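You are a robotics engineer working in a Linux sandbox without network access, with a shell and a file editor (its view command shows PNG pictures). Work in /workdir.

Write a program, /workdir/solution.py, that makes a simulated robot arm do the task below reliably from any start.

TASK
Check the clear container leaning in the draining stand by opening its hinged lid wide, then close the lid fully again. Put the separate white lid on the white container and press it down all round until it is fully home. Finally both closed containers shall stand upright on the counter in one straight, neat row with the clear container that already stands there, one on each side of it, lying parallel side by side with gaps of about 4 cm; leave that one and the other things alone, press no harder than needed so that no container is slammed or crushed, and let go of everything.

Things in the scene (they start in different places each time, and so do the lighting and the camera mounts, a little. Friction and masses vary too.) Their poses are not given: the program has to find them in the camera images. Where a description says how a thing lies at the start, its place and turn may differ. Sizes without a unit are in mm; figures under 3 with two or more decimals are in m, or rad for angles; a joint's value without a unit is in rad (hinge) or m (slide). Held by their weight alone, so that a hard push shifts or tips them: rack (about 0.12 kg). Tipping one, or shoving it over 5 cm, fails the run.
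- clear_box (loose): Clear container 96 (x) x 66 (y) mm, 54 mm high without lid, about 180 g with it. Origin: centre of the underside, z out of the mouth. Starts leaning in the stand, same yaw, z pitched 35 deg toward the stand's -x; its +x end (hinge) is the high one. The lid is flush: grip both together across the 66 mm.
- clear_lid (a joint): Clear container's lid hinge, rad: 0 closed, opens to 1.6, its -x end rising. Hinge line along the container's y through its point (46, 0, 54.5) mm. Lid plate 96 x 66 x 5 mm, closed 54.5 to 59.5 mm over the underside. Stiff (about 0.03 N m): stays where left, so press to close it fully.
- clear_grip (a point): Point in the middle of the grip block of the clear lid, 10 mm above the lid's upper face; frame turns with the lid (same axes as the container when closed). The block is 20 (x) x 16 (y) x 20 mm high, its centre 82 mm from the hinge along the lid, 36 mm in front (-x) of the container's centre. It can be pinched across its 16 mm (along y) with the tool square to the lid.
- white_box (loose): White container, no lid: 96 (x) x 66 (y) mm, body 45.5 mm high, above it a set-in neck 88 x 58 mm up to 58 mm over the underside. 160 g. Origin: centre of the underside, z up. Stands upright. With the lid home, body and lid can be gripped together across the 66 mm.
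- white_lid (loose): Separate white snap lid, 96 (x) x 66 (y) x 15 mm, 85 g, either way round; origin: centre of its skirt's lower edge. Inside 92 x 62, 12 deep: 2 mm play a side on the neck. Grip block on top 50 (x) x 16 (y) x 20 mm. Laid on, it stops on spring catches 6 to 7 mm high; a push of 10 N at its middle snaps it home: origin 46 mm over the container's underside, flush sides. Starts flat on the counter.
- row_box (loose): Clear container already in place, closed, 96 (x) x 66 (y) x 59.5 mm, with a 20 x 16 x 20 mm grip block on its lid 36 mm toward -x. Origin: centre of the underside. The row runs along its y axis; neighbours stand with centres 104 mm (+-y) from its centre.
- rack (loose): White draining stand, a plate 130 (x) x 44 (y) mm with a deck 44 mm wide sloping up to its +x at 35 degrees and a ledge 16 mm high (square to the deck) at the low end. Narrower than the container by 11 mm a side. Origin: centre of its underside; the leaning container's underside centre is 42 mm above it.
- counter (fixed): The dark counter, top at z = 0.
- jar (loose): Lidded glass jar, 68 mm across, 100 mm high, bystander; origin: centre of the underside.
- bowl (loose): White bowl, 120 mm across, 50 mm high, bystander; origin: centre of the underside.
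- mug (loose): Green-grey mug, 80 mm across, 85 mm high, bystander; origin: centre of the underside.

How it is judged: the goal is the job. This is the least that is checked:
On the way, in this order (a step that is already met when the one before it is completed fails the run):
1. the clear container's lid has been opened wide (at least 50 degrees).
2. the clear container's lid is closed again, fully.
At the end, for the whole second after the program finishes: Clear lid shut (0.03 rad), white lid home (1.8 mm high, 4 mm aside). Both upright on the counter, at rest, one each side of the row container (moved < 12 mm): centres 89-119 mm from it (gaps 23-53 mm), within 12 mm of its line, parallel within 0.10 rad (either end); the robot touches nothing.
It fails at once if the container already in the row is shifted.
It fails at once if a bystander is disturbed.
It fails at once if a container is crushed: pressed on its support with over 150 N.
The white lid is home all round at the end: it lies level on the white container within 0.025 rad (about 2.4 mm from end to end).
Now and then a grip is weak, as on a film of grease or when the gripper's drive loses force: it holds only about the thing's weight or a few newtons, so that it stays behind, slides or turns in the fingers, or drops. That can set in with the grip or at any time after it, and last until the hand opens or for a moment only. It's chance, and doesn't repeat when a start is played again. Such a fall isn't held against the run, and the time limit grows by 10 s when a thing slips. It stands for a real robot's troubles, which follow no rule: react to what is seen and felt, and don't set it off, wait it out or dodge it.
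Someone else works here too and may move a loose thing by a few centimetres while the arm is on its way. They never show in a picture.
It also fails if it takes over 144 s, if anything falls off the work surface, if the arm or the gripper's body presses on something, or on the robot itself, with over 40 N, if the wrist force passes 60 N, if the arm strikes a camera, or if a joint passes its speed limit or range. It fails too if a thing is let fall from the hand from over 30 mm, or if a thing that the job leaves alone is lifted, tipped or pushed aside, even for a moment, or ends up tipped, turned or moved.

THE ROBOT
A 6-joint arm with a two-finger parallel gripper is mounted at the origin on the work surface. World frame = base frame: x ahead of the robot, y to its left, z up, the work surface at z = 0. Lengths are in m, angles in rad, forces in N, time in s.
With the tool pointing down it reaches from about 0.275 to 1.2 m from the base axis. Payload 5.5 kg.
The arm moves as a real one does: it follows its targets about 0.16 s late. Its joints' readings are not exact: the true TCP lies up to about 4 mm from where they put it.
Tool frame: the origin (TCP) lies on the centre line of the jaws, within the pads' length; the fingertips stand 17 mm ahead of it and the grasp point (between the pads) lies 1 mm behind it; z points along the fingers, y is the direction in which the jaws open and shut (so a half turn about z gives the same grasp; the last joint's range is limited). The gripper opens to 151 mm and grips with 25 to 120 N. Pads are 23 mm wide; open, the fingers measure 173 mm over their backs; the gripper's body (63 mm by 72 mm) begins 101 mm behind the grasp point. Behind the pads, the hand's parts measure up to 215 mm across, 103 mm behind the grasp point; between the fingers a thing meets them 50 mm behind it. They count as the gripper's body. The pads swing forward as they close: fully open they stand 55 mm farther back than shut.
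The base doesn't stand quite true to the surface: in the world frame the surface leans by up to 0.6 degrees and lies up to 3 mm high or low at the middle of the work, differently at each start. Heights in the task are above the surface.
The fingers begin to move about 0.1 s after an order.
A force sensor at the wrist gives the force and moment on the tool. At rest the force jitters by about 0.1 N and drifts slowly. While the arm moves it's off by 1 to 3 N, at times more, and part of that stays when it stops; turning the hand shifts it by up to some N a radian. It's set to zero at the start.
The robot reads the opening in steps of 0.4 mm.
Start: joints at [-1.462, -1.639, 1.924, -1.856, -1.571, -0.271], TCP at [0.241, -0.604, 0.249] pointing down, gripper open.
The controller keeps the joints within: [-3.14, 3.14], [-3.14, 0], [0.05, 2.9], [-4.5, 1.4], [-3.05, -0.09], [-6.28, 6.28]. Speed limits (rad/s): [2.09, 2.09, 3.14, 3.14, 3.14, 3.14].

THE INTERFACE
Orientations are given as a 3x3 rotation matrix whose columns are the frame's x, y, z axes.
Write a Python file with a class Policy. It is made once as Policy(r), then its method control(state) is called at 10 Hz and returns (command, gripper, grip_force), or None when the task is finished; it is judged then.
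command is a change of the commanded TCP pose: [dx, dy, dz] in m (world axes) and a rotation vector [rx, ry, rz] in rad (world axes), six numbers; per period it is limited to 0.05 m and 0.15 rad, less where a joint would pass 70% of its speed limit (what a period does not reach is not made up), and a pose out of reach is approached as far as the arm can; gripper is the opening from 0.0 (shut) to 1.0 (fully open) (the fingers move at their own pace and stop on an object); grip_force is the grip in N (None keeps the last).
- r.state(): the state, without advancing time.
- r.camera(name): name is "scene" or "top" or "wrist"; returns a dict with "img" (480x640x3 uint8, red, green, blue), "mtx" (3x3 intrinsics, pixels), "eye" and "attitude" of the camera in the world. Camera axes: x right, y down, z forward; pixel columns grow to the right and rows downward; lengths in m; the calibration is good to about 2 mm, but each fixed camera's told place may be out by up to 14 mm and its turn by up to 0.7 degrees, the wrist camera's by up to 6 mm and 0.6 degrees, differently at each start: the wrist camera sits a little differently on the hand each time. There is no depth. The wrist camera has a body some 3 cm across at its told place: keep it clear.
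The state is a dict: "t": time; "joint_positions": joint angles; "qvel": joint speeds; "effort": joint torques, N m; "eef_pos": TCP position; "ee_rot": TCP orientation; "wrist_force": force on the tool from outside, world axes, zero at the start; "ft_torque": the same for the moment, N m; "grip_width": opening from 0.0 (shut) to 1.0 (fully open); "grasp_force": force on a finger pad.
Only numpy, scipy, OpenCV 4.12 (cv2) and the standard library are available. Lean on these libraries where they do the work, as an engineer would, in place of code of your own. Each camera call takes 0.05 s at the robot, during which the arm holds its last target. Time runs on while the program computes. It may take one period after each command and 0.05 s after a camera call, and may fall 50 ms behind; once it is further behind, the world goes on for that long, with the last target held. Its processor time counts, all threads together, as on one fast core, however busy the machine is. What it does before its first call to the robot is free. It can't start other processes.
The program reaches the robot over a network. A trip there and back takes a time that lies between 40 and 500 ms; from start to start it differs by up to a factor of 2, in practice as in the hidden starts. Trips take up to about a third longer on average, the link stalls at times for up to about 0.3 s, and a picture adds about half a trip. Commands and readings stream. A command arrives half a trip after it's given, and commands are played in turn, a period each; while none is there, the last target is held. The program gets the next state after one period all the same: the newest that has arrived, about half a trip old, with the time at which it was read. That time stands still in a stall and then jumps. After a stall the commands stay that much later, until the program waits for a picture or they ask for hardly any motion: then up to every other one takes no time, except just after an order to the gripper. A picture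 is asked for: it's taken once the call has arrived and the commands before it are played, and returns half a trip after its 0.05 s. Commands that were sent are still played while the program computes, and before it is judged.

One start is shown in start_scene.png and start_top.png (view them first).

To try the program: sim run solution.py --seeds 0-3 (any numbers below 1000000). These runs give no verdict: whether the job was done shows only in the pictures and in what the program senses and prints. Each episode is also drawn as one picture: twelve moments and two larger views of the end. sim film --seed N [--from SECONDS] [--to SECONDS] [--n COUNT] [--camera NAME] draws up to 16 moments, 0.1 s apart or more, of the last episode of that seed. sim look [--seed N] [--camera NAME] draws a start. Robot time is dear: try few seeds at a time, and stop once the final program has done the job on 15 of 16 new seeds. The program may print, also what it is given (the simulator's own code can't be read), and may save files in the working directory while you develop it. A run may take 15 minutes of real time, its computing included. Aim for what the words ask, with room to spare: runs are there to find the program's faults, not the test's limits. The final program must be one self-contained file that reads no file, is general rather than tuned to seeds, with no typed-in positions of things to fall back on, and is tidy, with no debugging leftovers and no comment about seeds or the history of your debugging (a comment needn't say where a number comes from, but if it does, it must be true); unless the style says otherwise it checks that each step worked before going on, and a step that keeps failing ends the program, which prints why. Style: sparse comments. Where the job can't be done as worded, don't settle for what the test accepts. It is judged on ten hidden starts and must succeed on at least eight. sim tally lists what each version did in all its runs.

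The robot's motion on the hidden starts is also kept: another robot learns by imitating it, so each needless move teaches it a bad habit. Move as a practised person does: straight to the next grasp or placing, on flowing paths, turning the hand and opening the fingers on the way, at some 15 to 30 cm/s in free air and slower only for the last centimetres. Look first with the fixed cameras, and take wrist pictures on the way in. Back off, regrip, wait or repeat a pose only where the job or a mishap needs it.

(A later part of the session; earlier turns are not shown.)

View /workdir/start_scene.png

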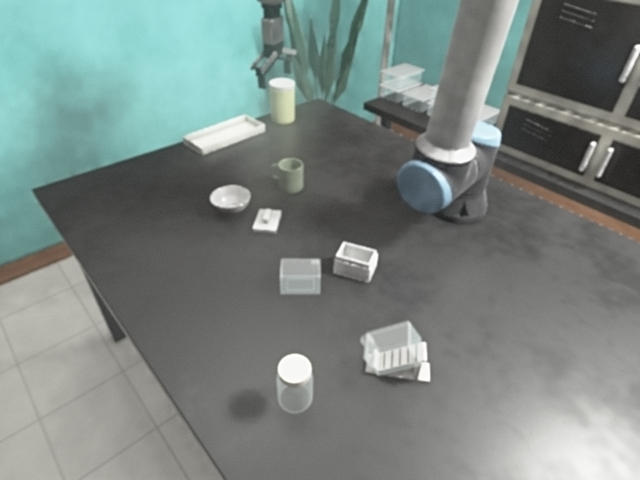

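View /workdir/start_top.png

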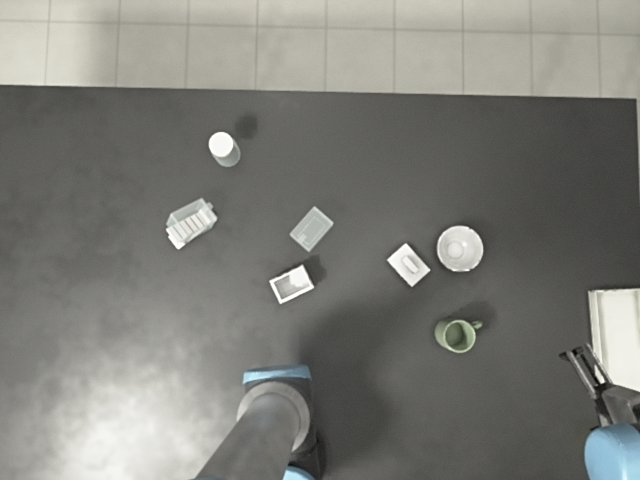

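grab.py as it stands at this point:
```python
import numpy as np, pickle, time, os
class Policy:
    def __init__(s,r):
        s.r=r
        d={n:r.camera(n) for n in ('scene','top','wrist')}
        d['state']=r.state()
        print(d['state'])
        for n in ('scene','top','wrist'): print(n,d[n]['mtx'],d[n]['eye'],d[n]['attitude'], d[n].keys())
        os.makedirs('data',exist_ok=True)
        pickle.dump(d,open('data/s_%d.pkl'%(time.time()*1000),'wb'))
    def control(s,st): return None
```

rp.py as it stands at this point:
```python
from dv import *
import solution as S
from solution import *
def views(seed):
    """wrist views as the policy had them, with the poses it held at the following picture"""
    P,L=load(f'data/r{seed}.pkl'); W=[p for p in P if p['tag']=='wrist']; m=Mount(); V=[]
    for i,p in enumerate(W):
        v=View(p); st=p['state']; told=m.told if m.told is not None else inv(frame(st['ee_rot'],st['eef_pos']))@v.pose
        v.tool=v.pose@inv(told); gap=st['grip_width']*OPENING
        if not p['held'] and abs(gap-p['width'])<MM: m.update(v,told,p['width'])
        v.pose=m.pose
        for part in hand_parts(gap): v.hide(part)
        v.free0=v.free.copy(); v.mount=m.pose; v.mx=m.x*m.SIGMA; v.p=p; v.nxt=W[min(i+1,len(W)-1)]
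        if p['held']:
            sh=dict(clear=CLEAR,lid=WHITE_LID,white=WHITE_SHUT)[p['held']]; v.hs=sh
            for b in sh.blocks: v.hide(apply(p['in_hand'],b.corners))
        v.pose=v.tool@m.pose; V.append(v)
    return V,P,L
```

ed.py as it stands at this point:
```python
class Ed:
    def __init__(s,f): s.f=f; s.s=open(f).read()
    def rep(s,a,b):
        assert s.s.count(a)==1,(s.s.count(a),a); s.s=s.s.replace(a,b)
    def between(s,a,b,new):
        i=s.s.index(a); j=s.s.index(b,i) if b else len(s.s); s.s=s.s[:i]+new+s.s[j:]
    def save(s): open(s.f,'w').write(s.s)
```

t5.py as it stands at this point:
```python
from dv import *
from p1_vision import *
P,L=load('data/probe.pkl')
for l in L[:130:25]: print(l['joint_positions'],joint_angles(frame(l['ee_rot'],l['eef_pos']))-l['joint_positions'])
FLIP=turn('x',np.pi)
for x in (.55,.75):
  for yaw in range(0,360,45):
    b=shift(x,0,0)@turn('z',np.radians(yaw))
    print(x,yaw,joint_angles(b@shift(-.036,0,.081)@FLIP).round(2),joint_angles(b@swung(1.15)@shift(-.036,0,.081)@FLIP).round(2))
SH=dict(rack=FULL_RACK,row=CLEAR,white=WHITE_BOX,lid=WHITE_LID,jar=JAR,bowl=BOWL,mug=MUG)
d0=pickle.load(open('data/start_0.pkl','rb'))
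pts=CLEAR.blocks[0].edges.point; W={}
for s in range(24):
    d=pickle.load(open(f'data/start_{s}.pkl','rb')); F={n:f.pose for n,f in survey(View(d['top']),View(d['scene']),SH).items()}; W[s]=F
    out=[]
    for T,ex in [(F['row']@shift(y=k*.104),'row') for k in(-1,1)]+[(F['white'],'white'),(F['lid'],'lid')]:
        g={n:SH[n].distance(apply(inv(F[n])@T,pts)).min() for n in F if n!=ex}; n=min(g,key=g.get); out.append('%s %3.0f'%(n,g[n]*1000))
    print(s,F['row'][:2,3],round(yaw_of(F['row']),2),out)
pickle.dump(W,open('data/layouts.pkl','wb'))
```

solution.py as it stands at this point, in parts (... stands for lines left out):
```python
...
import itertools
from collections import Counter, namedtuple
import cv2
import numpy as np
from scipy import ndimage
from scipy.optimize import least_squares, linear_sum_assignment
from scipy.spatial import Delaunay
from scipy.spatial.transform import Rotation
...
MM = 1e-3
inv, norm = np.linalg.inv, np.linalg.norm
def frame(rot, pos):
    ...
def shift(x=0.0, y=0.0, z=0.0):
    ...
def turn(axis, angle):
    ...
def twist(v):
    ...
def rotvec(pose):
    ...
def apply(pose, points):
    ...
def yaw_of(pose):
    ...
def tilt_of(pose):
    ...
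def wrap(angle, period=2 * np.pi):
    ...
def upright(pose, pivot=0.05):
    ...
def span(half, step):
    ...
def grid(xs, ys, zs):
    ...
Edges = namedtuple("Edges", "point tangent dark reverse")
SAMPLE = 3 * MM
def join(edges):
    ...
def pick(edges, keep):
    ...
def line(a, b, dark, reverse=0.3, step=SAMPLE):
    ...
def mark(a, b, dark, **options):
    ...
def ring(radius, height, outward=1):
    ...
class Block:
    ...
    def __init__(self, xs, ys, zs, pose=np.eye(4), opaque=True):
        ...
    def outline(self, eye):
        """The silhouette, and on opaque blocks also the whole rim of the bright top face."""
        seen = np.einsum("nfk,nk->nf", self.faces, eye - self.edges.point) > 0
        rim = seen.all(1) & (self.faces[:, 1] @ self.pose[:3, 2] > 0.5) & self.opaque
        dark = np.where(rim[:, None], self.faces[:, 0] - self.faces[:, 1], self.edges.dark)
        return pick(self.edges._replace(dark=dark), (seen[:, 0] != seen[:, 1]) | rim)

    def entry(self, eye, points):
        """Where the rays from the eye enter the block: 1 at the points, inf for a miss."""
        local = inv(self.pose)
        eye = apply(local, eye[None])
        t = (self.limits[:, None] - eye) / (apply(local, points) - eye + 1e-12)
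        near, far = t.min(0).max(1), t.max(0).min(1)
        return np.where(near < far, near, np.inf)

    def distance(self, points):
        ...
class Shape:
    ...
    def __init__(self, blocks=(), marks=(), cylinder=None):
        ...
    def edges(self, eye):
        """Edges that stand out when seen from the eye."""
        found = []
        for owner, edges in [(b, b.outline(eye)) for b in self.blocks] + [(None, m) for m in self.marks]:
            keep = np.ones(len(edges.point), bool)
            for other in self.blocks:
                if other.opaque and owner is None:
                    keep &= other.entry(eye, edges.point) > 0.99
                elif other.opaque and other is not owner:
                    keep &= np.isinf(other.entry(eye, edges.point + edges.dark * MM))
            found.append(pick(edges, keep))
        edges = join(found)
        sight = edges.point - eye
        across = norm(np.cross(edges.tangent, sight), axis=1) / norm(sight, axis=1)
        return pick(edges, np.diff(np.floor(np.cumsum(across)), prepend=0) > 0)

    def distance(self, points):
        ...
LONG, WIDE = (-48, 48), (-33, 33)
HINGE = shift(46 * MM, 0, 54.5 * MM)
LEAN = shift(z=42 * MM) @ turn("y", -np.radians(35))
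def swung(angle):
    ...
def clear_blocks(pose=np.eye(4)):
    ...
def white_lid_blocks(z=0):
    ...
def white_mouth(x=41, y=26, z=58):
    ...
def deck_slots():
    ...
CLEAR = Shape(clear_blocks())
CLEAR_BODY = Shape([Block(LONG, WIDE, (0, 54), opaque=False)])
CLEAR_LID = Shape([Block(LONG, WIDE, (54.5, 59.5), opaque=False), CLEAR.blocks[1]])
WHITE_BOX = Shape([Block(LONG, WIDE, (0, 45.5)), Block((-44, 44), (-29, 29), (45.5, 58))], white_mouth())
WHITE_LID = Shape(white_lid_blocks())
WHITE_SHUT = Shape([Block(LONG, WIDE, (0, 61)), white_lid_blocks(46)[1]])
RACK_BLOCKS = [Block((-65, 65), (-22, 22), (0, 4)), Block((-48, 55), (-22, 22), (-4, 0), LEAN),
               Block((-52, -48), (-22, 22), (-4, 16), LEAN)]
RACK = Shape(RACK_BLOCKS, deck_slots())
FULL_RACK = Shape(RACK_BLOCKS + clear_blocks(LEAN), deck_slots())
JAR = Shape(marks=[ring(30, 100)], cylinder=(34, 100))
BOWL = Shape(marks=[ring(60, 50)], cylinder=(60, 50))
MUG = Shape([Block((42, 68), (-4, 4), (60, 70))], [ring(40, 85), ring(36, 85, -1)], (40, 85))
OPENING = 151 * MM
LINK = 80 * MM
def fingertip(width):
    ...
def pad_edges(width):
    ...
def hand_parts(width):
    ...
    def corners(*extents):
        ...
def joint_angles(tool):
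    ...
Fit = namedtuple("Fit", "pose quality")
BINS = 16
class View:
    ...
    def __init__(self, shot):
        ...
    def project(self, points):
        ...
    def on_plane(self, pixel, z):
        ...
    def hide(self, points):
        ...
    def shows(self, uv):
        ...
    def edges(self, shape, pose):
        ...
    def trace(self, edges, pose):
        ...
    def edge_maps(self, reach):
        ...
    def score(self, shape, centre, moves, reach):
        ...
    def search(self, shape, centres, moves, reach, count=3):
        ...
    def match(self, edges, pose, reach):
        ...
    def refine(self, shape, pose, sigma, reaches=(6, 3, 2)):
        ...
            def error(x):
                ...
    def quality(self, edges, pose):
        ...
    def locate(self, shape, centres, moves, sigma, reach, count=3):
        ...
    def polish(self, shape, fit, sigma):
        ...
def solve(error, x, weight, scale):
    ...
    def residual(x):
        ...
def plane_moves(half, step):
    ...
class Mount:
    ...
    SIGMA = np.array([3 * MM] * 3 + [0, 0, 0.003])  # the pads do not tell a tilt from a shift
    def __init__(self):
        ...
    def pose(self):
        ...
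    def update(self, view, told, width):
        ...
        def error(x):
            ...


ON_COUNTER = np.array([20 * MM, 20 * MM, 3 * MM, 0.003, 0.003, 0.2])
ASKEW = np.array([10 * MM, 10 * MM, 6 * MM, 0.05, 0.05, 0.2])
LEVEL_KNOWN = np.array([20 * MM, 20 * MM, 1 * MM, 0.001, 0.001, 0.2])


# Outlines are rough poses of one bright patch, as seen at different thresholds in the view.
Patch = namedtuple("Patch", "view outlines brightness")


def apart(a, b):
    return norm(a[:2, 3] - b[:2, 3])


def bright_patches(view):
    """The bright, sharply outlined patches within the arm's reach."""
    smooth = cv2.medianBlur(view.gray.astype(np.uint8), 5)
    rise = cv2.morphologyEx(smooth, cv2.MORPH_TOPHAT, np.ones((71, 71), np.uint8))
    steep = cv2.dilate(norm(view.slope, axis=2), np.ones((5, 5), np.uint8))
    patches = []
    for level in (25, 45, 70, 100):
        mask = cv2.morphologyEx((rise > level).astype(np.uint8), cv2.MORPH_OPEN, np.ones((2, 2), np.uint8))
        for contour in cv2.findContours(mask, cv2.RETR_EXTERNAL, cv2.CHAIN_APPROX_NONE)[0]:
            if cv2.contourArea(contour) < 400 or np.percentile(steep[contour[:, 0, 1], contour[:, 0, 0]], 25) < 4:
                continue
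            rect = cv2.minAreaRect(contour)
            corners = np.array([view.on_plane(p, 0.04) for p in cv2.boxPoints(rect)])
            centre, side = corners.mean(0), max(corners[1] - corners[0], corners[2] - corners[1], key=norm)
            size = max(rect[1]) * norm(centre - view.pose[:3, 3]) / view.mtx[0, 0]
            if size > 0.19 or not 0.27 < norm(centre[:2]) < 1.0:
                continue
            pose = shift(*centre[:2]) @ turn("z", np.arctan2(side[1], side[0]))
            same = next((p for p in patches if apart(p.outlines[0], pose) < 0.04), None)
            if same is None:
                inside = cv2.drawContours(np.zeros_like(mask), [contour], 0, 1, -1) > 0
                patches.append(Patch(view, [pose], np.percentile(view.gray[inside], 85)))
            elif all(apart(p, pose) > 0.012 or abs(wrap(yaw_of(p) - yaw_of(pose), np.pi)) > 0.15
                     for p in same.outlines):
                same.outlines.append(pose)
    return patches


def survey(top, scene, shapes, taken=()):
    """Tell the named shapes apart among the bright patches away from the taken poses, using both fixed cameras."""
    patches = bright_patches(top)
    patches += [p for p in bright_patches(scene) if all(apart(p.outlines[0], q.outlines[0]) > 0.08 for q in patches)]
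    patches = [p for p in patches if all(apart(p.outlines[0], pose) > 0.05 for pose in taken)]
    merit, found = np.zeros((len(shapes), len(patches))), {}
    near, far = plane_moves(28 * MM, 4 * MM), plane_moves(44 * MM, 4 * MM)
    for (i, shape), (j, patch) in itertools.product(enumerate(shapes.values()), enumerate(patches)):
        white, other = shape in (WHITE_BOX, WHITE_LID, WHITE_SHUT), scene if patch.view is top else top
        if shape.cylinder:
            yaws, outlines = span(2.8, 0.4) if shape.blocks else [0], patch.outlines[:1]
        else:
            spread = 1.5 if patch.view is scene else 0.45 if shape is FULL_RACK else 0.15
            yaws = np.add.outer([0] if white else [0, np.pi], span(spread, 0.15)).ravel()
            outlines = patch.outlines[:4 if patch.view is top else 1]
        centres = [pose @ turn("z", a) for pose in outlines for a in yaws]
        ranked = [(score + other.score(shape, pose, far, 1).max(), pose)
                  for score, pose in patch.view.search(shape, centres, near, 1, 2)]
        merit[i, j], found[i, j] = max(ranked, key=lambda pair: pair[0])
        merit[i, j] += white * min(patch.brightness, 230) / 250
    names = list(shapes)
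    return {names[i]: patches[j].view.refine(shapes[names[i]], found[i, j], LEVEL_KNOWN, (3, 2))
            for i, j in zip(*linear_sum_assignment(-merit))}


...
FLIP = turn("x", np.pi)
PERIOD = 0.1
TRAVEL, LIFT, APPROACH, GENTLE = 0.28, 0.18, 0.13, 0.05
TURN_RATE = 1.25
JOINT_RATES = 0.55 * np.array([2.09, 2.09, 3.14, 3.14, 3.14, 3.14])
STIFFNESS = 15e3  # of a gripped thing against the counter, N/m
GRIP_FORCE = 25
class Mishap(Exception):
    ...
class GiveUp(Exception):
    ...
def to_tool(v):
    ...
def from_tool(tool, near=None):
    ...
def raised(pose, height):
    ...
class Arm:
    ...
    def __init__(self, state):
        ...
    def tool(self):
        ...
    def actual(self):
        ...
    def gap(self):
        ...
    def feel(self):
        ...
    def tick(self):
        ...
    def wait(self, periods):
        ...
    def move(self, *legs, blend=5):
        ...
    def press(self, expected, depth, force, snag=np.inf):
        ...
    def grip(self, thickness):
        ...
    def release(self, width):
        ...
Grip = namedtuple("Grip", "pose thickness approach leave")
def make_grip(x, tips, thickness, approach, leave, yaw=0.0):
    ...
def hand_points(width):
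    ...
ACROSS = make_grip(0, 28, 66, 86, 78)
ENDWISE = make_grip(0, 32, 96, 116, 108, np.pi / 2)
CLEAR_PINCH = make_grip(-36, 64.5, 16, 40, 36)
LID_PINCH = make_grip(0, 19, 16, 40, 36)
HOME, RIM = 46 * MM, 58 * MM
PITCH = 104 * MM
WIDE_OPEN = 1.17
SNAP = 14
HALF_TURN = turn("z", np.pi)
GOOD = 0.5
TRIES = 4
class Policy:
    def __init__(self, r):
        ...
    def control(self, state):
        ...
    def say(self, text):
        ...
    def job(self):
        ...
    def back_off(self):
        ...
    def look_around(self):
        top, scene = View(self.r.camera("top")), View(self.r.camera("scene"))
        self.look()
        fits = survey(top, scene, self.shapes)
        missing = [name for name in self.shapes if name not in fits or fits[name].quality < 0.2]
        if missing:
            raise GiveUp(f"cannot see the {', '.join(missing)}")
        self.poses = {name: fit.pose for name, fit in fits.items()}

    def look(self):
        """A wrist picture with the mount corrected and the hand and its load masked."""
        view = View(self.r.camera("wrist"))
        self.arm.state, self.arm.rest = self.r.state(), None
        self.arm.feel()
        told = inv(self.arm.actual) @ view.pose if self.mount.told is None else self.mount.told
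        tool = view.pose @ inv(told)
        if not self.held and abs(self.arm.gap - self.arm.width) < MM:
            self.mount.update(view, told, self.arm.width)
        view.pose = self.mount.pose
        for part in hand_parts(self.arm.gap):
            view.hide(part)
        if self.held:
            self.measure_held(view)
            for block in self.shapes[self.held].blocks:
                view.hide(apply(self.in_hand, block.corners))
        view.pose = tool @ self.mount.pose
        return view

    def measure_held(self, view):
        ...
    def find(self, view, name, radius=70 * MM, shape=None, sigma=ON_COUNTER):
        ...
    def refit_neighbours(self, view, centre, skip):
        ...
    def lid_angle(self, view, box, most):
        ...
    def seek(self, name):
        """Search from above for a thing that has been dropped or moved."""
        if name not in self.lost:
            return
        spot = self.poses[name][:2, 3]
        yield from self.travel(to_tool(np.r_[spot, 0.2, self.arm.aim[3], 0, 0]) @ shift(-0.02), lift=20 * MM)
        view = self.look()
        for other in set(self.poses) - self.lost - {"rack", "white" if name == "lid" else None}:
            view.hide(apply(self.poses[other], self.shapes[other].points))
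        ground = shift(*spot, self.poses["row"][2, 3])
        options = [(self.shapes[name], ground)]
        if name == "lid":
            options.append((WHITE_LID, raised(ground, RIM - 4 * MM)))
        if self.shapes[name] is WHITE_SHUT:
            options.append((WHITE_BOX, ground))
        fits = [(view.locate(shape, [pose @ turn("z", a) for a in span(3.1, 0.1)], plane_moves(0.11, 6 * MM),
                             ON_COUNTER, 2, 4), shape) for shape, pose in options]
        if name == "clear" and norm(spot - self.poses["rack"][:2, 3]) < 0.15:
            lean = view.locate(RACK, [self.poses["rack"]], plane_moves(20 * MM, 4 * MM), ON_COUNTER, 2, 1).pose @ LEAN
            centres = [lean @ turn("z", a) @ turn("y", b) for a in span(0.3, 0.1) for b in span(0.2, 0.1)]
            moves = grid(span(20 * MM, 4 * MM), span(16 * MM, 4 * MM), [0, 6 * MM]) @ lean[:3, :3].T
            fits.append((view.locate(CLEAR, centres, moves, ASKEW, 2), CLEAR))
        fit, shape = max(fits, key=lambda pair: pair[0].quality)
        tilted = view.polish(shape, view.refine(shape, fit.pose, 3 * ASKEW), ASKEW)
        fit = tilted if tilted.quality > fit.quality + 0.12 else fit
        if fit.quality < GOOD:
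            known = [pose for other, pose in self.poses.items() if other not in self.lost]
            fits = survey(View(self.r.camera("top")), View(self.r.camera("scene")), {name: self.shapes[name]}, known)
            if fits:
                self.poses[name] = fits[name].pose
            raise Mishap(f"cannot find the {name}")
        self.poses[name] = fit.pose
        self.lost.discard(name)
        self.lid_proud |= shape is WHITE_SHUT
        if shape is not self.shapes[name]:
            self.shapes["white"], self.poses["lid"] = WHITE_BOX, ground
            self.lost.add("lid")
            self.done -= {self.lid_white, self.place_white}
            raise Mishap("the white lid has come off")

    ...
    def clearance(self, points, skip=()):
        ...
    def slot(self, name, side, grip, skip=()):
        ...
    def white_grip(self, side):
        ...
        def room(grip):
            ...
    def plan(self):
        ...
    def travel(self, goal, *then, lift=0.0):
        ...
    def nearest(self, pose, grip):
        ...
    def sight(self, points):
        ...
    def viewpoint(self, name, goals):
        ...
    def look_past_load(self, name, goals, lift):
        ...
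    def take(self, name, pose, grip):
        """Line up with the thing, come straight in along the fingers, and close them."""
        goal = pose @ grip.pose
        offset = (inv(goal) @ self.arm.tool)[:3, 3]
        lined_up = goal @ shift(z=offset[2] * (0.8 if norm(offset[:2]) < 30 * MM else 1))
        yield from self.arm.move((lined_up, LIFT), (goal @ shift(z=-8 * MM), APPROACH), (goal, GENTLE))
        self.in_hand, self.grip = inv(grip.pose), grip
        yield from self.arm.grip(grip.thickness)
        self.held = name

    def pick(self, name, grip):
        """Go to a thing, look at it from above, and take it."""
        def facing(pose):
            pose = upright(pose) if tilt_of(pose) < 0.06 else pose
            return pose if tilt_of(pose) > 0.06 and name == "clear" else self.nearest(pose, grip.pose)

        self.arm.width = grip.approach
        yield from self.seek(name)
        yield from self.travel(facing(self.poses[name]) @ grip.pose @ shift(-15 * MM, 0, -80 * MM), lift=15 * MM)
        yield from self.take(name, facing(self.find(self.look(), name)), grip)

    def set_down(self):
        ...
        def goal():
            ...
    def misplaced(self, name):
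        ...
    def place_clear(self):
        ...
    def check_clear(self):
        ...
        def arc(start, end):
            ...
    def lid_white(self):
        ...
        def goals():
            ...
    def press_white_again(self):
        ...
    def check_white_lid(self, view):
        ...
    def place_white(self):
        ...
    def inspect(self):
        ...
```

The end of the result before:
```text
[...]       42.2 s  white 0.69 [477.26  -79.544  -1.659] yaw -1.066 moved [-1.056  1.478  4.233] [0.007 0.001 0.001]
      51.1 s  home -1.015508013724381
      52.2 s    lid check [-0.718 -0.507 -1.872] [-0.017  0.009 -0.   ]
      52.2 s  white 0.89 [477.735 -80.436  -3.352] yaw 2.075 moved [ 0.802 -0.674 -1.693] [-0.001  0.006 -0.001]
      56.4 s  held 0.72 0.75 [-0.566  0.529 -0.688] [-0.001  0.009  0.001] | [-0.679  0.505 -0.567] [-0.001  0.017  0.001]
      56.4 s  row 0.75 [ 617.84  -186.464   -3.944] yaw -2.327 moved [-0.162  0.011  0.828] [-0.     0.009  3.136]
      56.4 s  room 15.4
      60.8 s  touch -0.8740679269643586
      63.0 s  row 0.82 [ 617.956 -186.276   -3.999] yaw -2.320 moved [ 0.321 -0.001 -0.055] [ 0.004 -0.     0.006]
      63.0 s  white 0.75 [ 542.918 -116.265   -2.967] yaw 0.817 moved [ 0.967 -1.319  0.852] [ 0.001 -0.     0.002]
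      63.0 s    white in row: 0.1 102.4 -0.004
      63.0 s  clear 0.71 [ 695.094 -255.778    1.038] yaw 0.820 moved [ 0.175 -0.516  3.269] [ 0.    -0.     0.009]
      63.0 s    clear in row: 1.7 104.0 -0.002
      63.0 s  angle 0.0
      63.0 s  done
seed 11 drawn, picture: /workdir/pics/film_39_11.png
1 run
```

```bash
cd /workdir; cat p1_vision.py p2_task.py | grep -v "^ *#D " > solution.py; for s in 74 100 121 124 125 136 154; do sim run grab.py --seeds $s >/dev/null; mv data/s_*.pkl data/start_$s.pkl; done
cat > t15.py <<'E'
from rp import *
SH=dict(rack=FULL_RACK,row=CLEAR,white=WHITE_BOX,lid=WHITE_LID,jar=JAR,bowl=BOWL,mug=MUG)
I=[]
for s in (74,100,121,124,125,136,154):
    d=pickle.load(open(f'data/start_{s}.pkl','rb')); t=View(d['top']); F=survey(t,View(d['scene']),SH); print(s,{n:round(float(f.quality),2) for n,f in F.items()})
    I.append(cv2.resize(draw(t,[(SH[n],f.pose) for n,f in F.items()],None,2)[220:800,160:1060],None,fx=.55,fy=.55,interpolation=cv2.INTER_AREA))
tile(I,4,'m2.png')
I=[]
for s in (11,7,10):
    V,P,L=views(s); k=[i for i,v in enumerate(V) if v.p['held']=='lid'][0]
    v=V[k-1]; I.append(draw(v,[(WHITE_LID,V[k].p['poses']['lid'])],(130,170),5))
for s in (11,7,10):
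    V,P,L=views(s); k=[i for i,v in enumerate(V) if v.p['held']=='lid'][0]
    v=V[k]; I.append(draw(v,[(WHITE_BOX,V[k+1].p['poses']['white'])],(163,213),4)[:850,:650])
tile(I,3)
E
python3 t15.py
```

View /workdir/m.png

View /workdir/m2.png

```text
74 {'rack': 0.7, 'row': 0.82, 'white': 0.78, 'lid': 0.74, 'jar': 0.9, 'bowl': 0.78, 'mug': 0.59}
100 {'rack': 0.74, 'row': 0.87, 'white': 0.85, 'lid': 0.83, 'jar': 0.86, 'bowl': 0.93}
121 {'rack': 0.7, 'row': 0.85, 'white': 0.78, 'lid': 0.86, 'jar': 0.82, 'bowl': 0.91, 'mug': 0.66}
124 {'rack': 0.65, 'row': 0.86, 'white': 0.72, 'lid': 0.89, 'jar': 0.93, 'bowl': 0.95, 'mug': 0.6}
125 {'rack': 0.29, 'row': 0.82, 'white': 0.84, 'lid': 0.84, 'jar': 0.87, 'bowl': 0.9, 'mug': 0.6}
136 {'rack': 0.69, 'row': 0.87, 'white': 0.7, 'lid': 0.87, 'jar': 0.84, 'bowl': 0.94, 'mug': 0.62}
154 {'rack': 0.75, 'row': 0.86, 'white': 0.8, 'lid': 0.86, 'jar': 0.75, 'bowl': 0.95, 'mug': 0.53}
```

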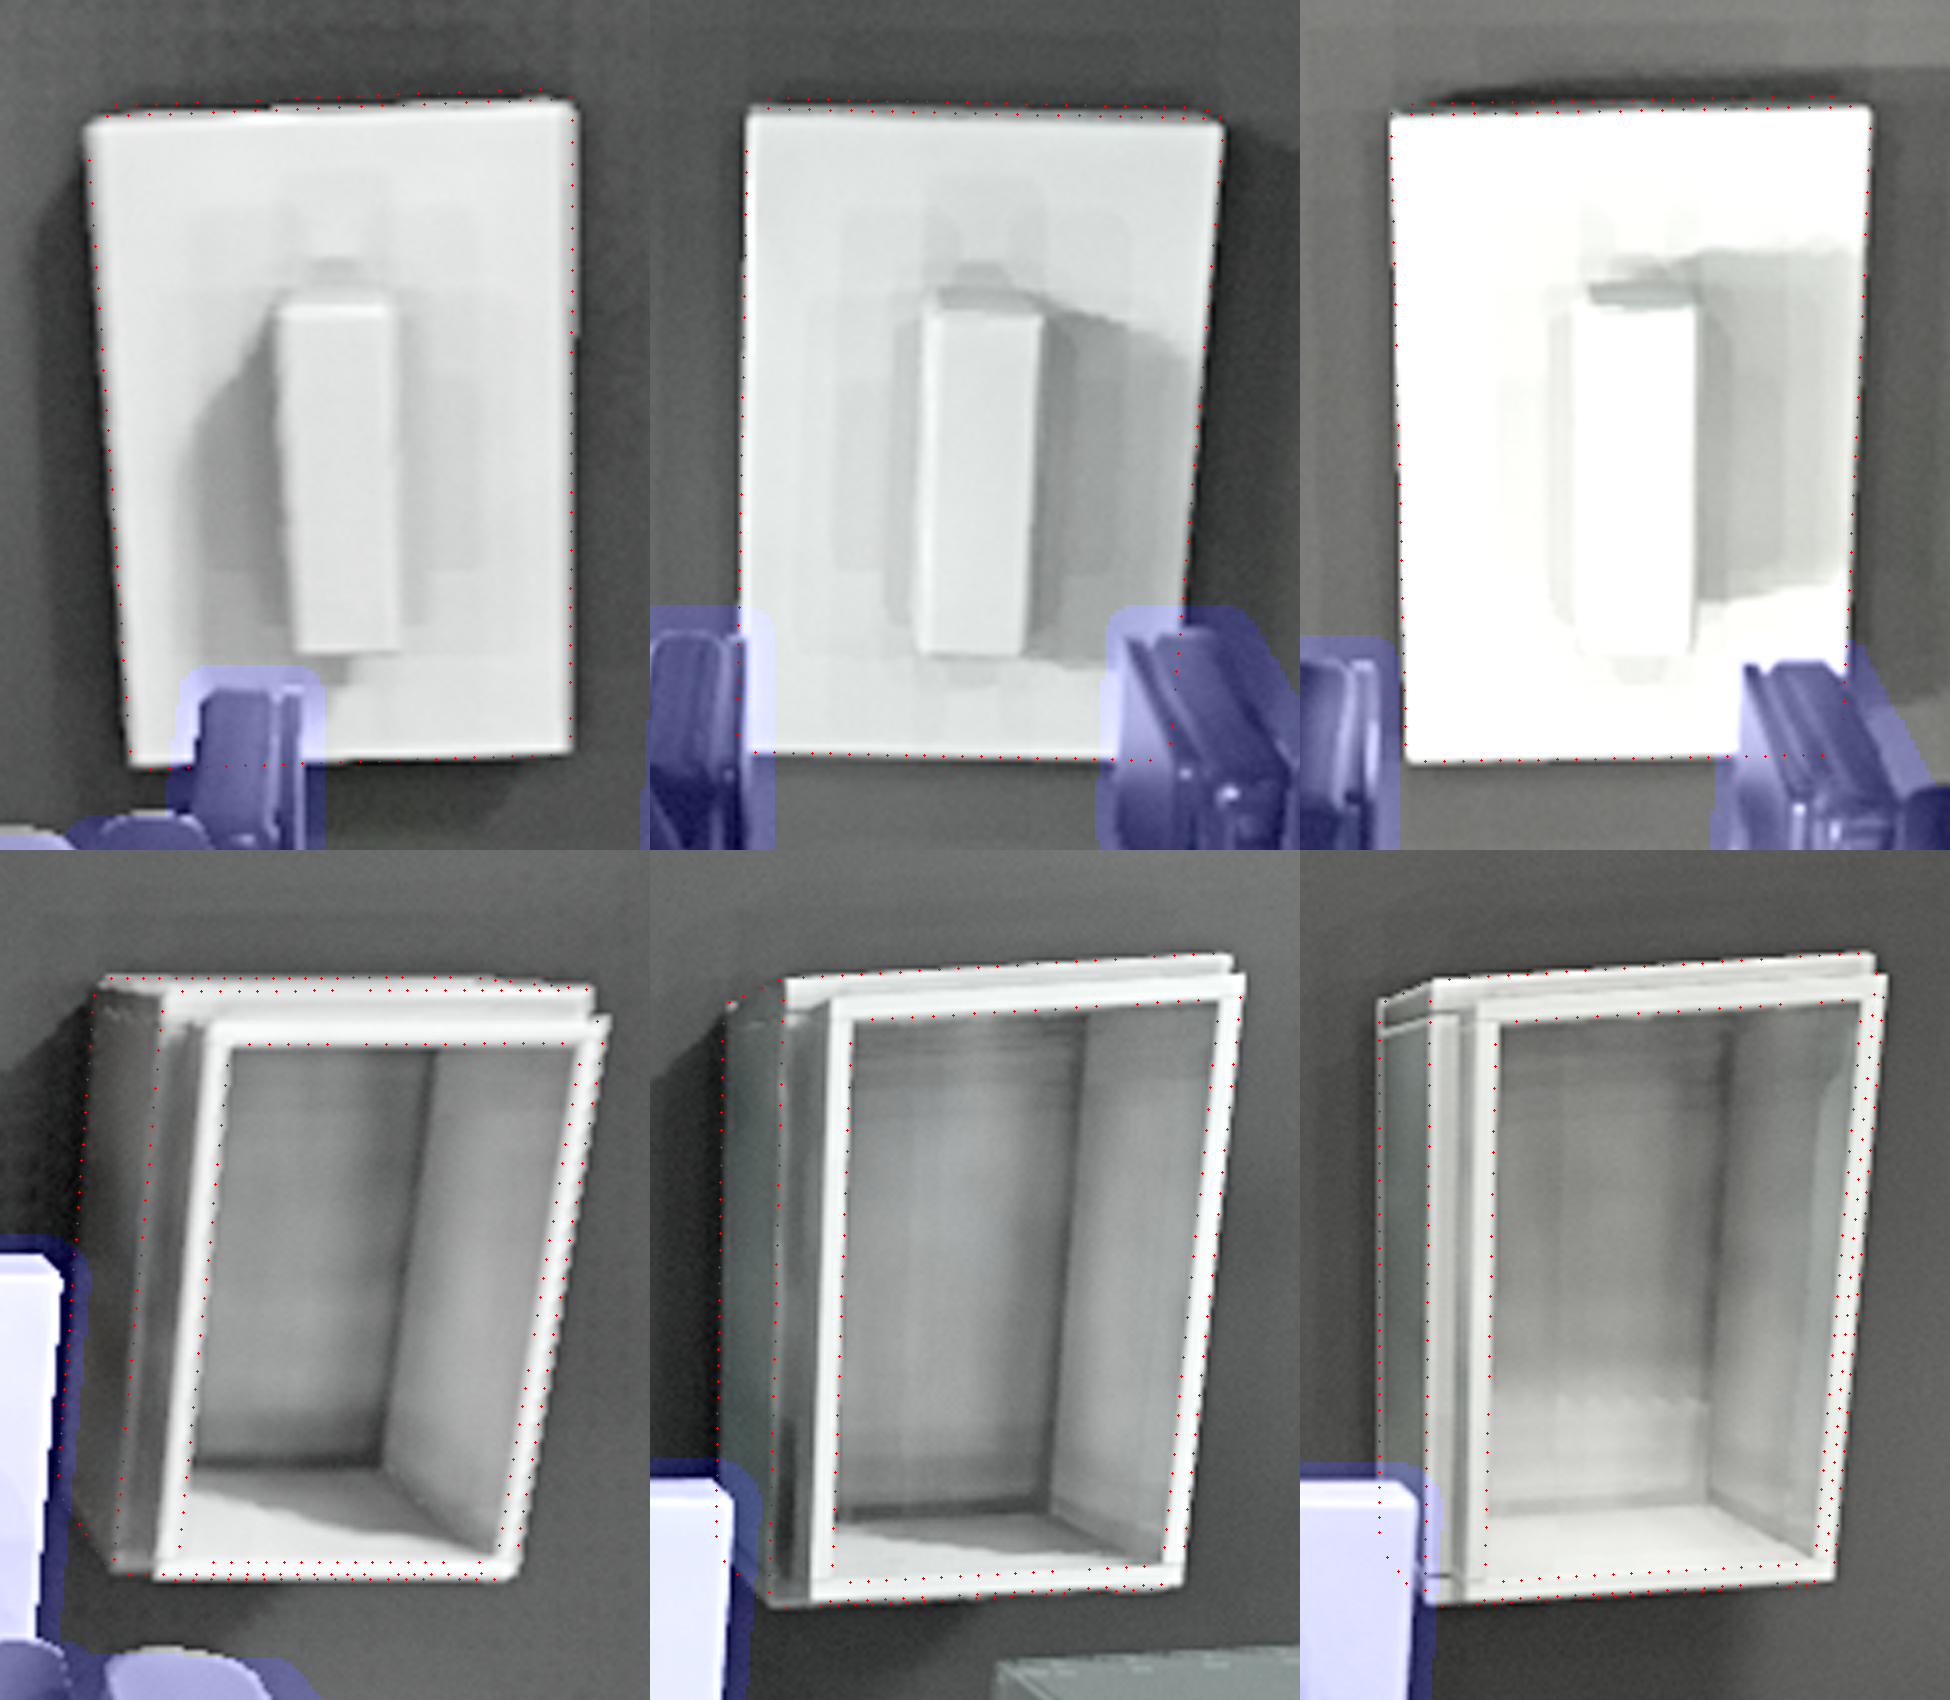

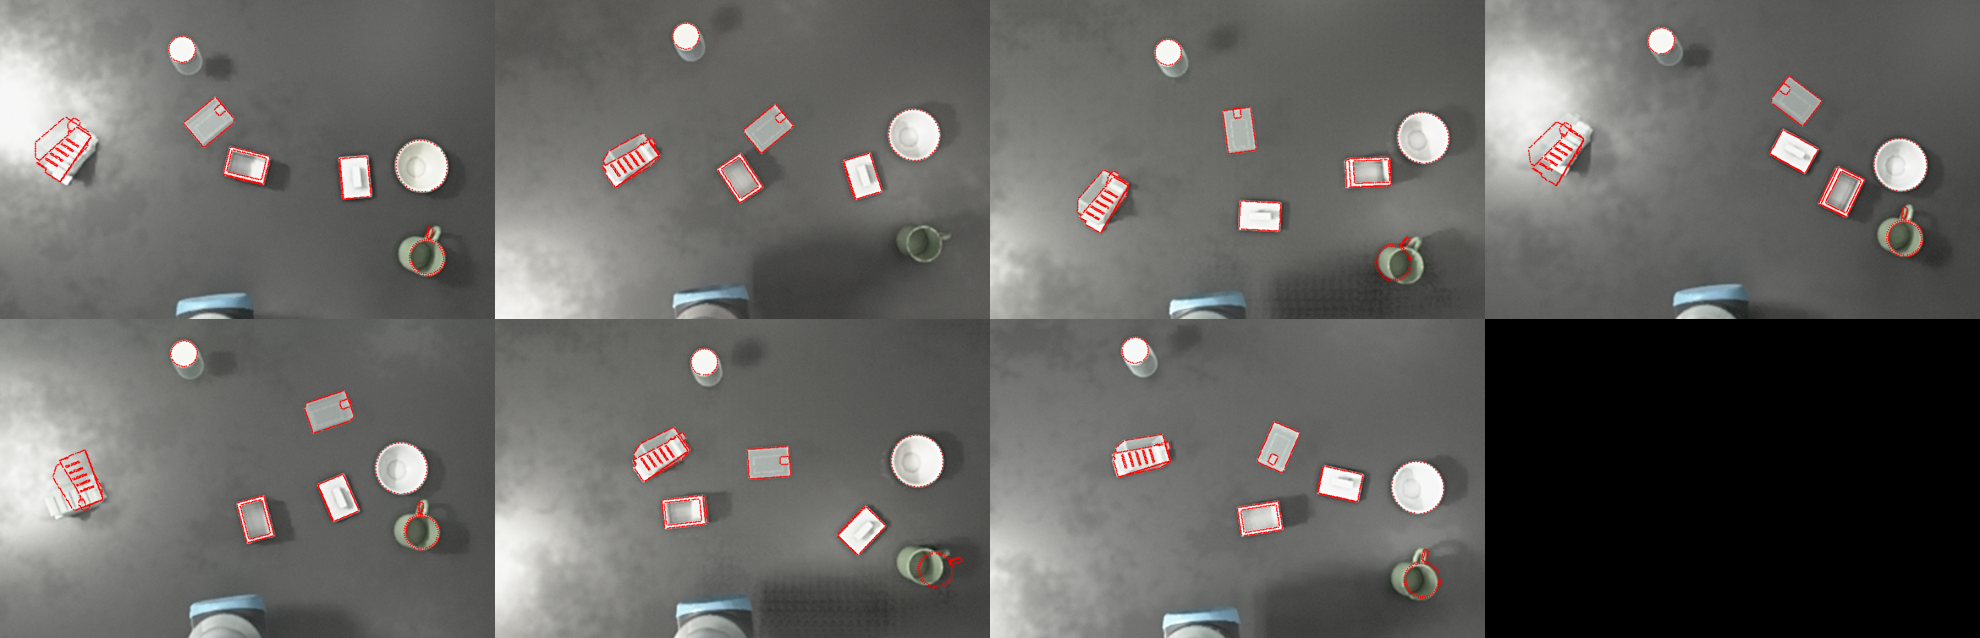

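```bash
cd /workdir; cp solution.py sol_old.py; python3 - <<'E'
from ed import Ed
e=Ed('p1_vision.py')
e.between("def bright_patches","    patches = []",'''def bright_patches(view):
    """The bright or green, sharply outlined patches within the arm's reach."""
    red, green, blue = cv2.split(cv2.GaussianBlur(view.image, (0, 0), 1).astype(np.float32))
    level = view.gray + 3 * np.maximum(green - np.maximum(red, blue) - 2, 0)
    smooth = cv2.medianBlur(level.clip(0, 255).astype(np.uint8), 5)
    rise = cv2.morphologyEx(smooth, cv2.MORPH_TOPHAT, np.ones((71, 71), np.uint8))
    steep = cv2.dilate(np.hypot(*np.gradient(level)), np.ones((5, 5), np.uint8))
''')
e.rep("for level in (25, 45, 70, 100):\n        mask = cv2.morphologyEx((rise > level)","for threshold in (25, 45, 70, 100):\n        mask = cv2.morphologyEx((rise > threshold)")
e.rep('''# Outlines are rough poses of one bright patch, as seen at different thresholds in the view.
Patch = namedtuple("Patch", "view outlines brightness")''','''# Outlines are rough poses of one patch, as seen at different thresholds.
Patch = namedtuple("Patch", "outlines brightness")''')
e.rep("Patch(view, [pose]","Patch([pose]")
e.between("def survey(",None,'''def identify(view, other, shapes, taken, spread):
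    """Share out the view's patches among the named shapes, by how well both cameras bear them out."""
    patches = [p for p in bright_patches(view) if all(apart(p.outlines[0], pose) > 0.06 for pose in taken)]
    merit, found = np.zeros((len(shapes), len(patches))), {}
    near, far = plane_moves(28 * MM, 4 * MM), plane_moves(44 * MM, 4 * MM)
    for (i, shape), (j, patch) in itertools.product(enumerate(shapes.values()), enumerate(patches)):
        white = shape in (WHITE_BOX, WHITE_LID, WHITE_SHUT)
        if shape.cylinder:
            yaws, outlines = span(2.8, 0.4) if shape.blocks else [0], patch.outlines[:1]
        else:
            yaws = span(max(spread, 0.3 * (shape is FULL_RACK)), 0.15)
            yaws, outlines = yaws if white else np.r_[yaws, yaws + np.pi], patch.outlines
        centres = [pose @ turn("z", a) for pose in outlines for a in yaws]
        ranked = [(score + other.score(shape, pose, far, 1).max(), pose)
                  for score, pose in view.search(shape, centres, near, 1, 2)]
        merit[i, j], found[i, j] = max(ranked, key=lambda pair: pair[0])
        merit[i, j] += white * min(patch.brightness, 230) / 250
    names = list(shapes)
    return {names[i]: view.refine(shapes[names[i]], found[i, j], LEVEL_KNOWN, (3, 2))
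            for i, j in zip(*linear_sum_assignment(-merit))}


def survey(top, scene, shapes, taken=()):
    """Poses of the named shapes, from the top camera or, where glare or shadow spoils its view, the other."""
    fits = identify(top, scene, shapes, taken, 0.15)
    sure = {name: fit.pose for name, fit in fits.items() if fit.quality > 0.52}
    rest = {name: shape for name, shape in shapes.items() if name not in sure}
    if rest:
        for name, fit in identify(scene, top, rest, [*taken, *sure.values()], 1.5).items():
            if name not in fits or fit.quality > fits[name].quality:
                fits[name] = fit
    return {name: fit.pose for name, fit in fits.items() if fit.quality > 0.3}
''')
e.rep('''        """The silhouette, and on opaque blocks also the whole rim of the bright top face."""
''','''        """The silhouette and, on opaque blocks, the rim of the bright top face; also which samples are rim."""
''')
e.between("        rim = seen.all(1)","    def entry(",'''        rim = seen[:, 1] & (self.faces[:, 1] @ self.pose[:3, 2] > 0.5) & self.opaque
        dark = np.where((rim & seen[:, 0])[:, None], self.faces[:, 0] - self.faces[:, 1], self.edges.dark)
        keep = (seen[:, 0] != seen[:, 1]) | rim
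        return pick(self.edges._replace(dark=dark), keep), rim[keep]

''')
e.between("        for owner, edges in [(b","            found.append(",'''        for owner, edges, inner in [(b, *b.outline(eye)) for b in self.blocks] + [(None, m, True) for m in self.marks]:
            keep = np.ones(len(edges.point), bool)
            for other in self.blocks:
                if other.opaque and other is not owner:
                    entry = other.entry(eye, edges.point + edges.dark * (MM if owner else 0))
                    keep &= np.isinf(entry) | inner & (entry > 0.995)
''')
e.save()
e=Ed('p2_task.py')
e.between("        fits = survey(top, scene, self.shapes)","    def look(self)",'''        self.poses = survey(top, scene, self.shapes)
        for name in self.shapes.keys() - self.poses.keys():
            if not self.shapes[name].cylinder:
                raise GiveUp(f"cannot see the {name}")
            self.say(f"no {name} in sight")

''')
e.between("            fits = survey(View","            raise Mishap(f\"cannot find",'''            top, scene = View(self.r.camera("top")), View(self.r.camera("scene"))
            self.poses.update(survey(top, scene, {name: self.shapes[name]}, known))
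''')
e.rep("shift(-15 * MM, 0, -80 * MM)","shift(-38 * MM, 8 * MM, -80 * MM)")
e.rep("norm(offset[:2]) < 30 * MM else 1","norm(offset[:2]) < 50 * MM else 1")
e.save()
E
cat p1_vision.py p2_task.py | grep -v "^ *#D " > solution.py
cat > t16.py <<'E'
from rp import *
import sol_old as O
SH=dict(rack=FULL_RACK,row=CLEAR,white=WHITE_BOX,lid=WHITE_LID,jar=JAR,bowl=BOWL,mug=MUG)
I=[]
for s in (74,100,121,124,125,136,154,4):
    d=pickle.load(open(f'data/start_{s}.pkl','rb')); t0=time.process_time(); t=View(d['top']); F=survey(t,View(d['scene']),SH); print(s,len(F),time.process_time()-t0)
    I.append(cv2.resize(draw(t,[(SH[n],f) for n,f in F.items()],None,2)[220:800,160:1060],None,fx=.55,fy=.55,interpolation=cv2.INTER_AREA))
tile(I,4,'m2.png')
W=pickle.load(open('data/layouts.pkl','rb'))
for s in range(24):
    d=pickle.load(open(f'data/start_{s}.pkl','rb')); t=View(d['top']); F=survey(t,View(d['scene']),SH)
    e={n:round(apart(F[n],W[s][n])*1e3) for n in F}; q=[round(float(t.quality(t.edges(SH[n],F[n]),F[n])),2) for n in F]
    if len(F)<7 or max(e.values())>6 or min(q)<.56: print(s,e,q)
for s in range(12):
    V,P,L=views(s); k=[i for i,v in enumerate(V) if v.p['held']=='lid'][-1]; v=V[k]; u=V[k+1]; out=''
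    for M in (O,S):
        g=upright(u.p['poses']['white']); f=v.polish(M.WHITE_BOX,v.refine(M.WHITE_BOX,g,ON_COUNTER),ON_COUNTER); h=u.refine(M.WHITE_SHUT,g,ON_COUNTER)
        fr,po=v.free,v.pose; v.free,v.pose=v.free0,v.mount; e=v.p['in_hand']
        a=v.refine(M.WHITE_LID,e,np.array([2*MM,2*MM,.6*MM,.003,.003,.005]),(4,3,2)); b=v.locate(M.WHITE_LID,[turn('y',x)@e for x in span(.8,.1)],grid(span(21*MM,3*MM),[0],np.arange(-9,34,3)*MM),np.array([5*MM,MM,5*MM,.005,.1,.005]),2,2); v.free,v.pose=fr,po
        out+=' | %.2f %.2f %s held %.2f %.2f %s %.2f'%(f.quality,h.quality,((inv(upright(f.pose))@upright(h.pose))[:3,3]*1e3).round(1),a.quality,b.quality,((inv(e)@a.pose)[:3,3]*1e3).round(1),rotvec(inv(e)@b.pose)[1])
    print(s,out)
E
python3 t16.py
```

View /workdir/m2.png

```text
74 7 1.1084068519999999
100 7 0.9602350640000004
121 7 1.002396744
124 7 0.8835573659999998
125 7 1.059298364
136 7 0.9190073029999999
154 7 0.9627571419999992
4 7 0.917041951999999
23 {'rack': 4, 'row': 0, 'white': 0, 'lid': 0, 'jar': 0, 'bowl': 0, 'mug': 0} [0.54, 0.87, 0.66, 0.77, 0.86, 0.88, 0.62]
0  | 0.81 0.89 [ 0.6 -0.4  0.6] held 0.81 0.81 [-0.   0.7 -1.3] 0.01 | 0.80 0.80 [ 0.6 -0.4  0.5] held 0.77 0.77 [-0.   0.7 -1.3] 0.01
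1  | 0.82 0.88 [-0.4  0.5 -0.6] held 0.56 0.85 [ 0.4 -0.4  0.9] -0.10 | 0.84 0.73 [-0.4  0.4 -0.5] held 0.50 0.80 [ 0.3 -0.4  0.6] -0.10
2  | 0.74 0.89 [ 0.5 -0.6 -1.1] held 0.92 0.93 [ 0.1  0.7 -1.7] 0.01 | 0.74 0.81 [ 0.6 -0.6 -1.2] held 0.88 0.88 [ 0.1  0.7 -1.9] 0.01
3  | 0.81 0.92 [ 1.2 -0.  -1.2] held 0.77 0.78 [ 0.4  0.9 -0.7] 0.18 | 0.83 0.80 [ 1.1  0.  -1.4] held 0.71 0.71 [ 0.4  0.9 -0.7] 0.18
4  | 0.83 0.89 [-1.   0.8  0.1] held 0.79 0.79 [ 0.7 -0.7  0.4] 0.15 | 0.83 0.79 [-1.   0.8 -0.1] held 0.72 0.71 [ 0.7 -0.7  0.2] 0.15
5  | 0.81 0.91 [ 0.3  0.3 -0.5] held 0.84 0.84 [-0.   0.4 -1.2] -0.00 | 0.83 0.81 [ 0.3  0.4 -0.6] held 0.75 0.76 [-0.   0.3 -1.2] -0.00
6  | 0.85 0.89 [0.5 0.2 1.3] held 0.74 0.79 [ 0.5  0.3 -0.9] 0.17 | 0.82 0.78 [0.5 0.2 1. ] held 0.71 0.73 [ 0.5  0.3 -1.1] 0.01
7  | 0.82 0.90 [-1.  -0.3  0.3] held 0.88 0.80 [-0.9  0.5 -2.2] 0.17 | 0.84 0.82 [-1.  -0.4  0.1] held 0.84 0.72 [-0.9  0.5 -2.2] 0.17
8  | 0.85 0.89 [ 0.7 -0.  -0.2] held 0.83 0.84 [-0.2  0.2 -1.4] -0.01 | 0.86 0.78 [ 0.5  0.  -0.4] held 0.79 0.79 [-0.3  0.2 -1.6] -0.00
9  | 0.77 0.89 [ 0.2  0.4 -0.9] held 0.86 0.88 [-1.4  0.4 -1.3] -0.02 | 0.75 0.78 [ 0.3  0.4 -1. ] held 0.79 0.81 [-1.4  0.4 -1.5] -0.01
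10  | 0.84 0.88 [ 0.2 -0.5  0.6] held 0.77 0.80 [-0.6  0.6 -2. ] 0.18 | 0.85 0.77 [ 0.2 -0.6  0.4] held 0.70 0.76 [-0.5  0.5 -2.1] 0.17
11  | 0.69 0.89 [-0.7 -0.3 -1.8] held 0.79 0.80 [-1.2  0.1 -3.8] 0.19 | 0.71 0.80 [-1.1 -0.9 -2.9] held 0.73 0.73 [-1.1  0.1 -4.1] 0.19
```

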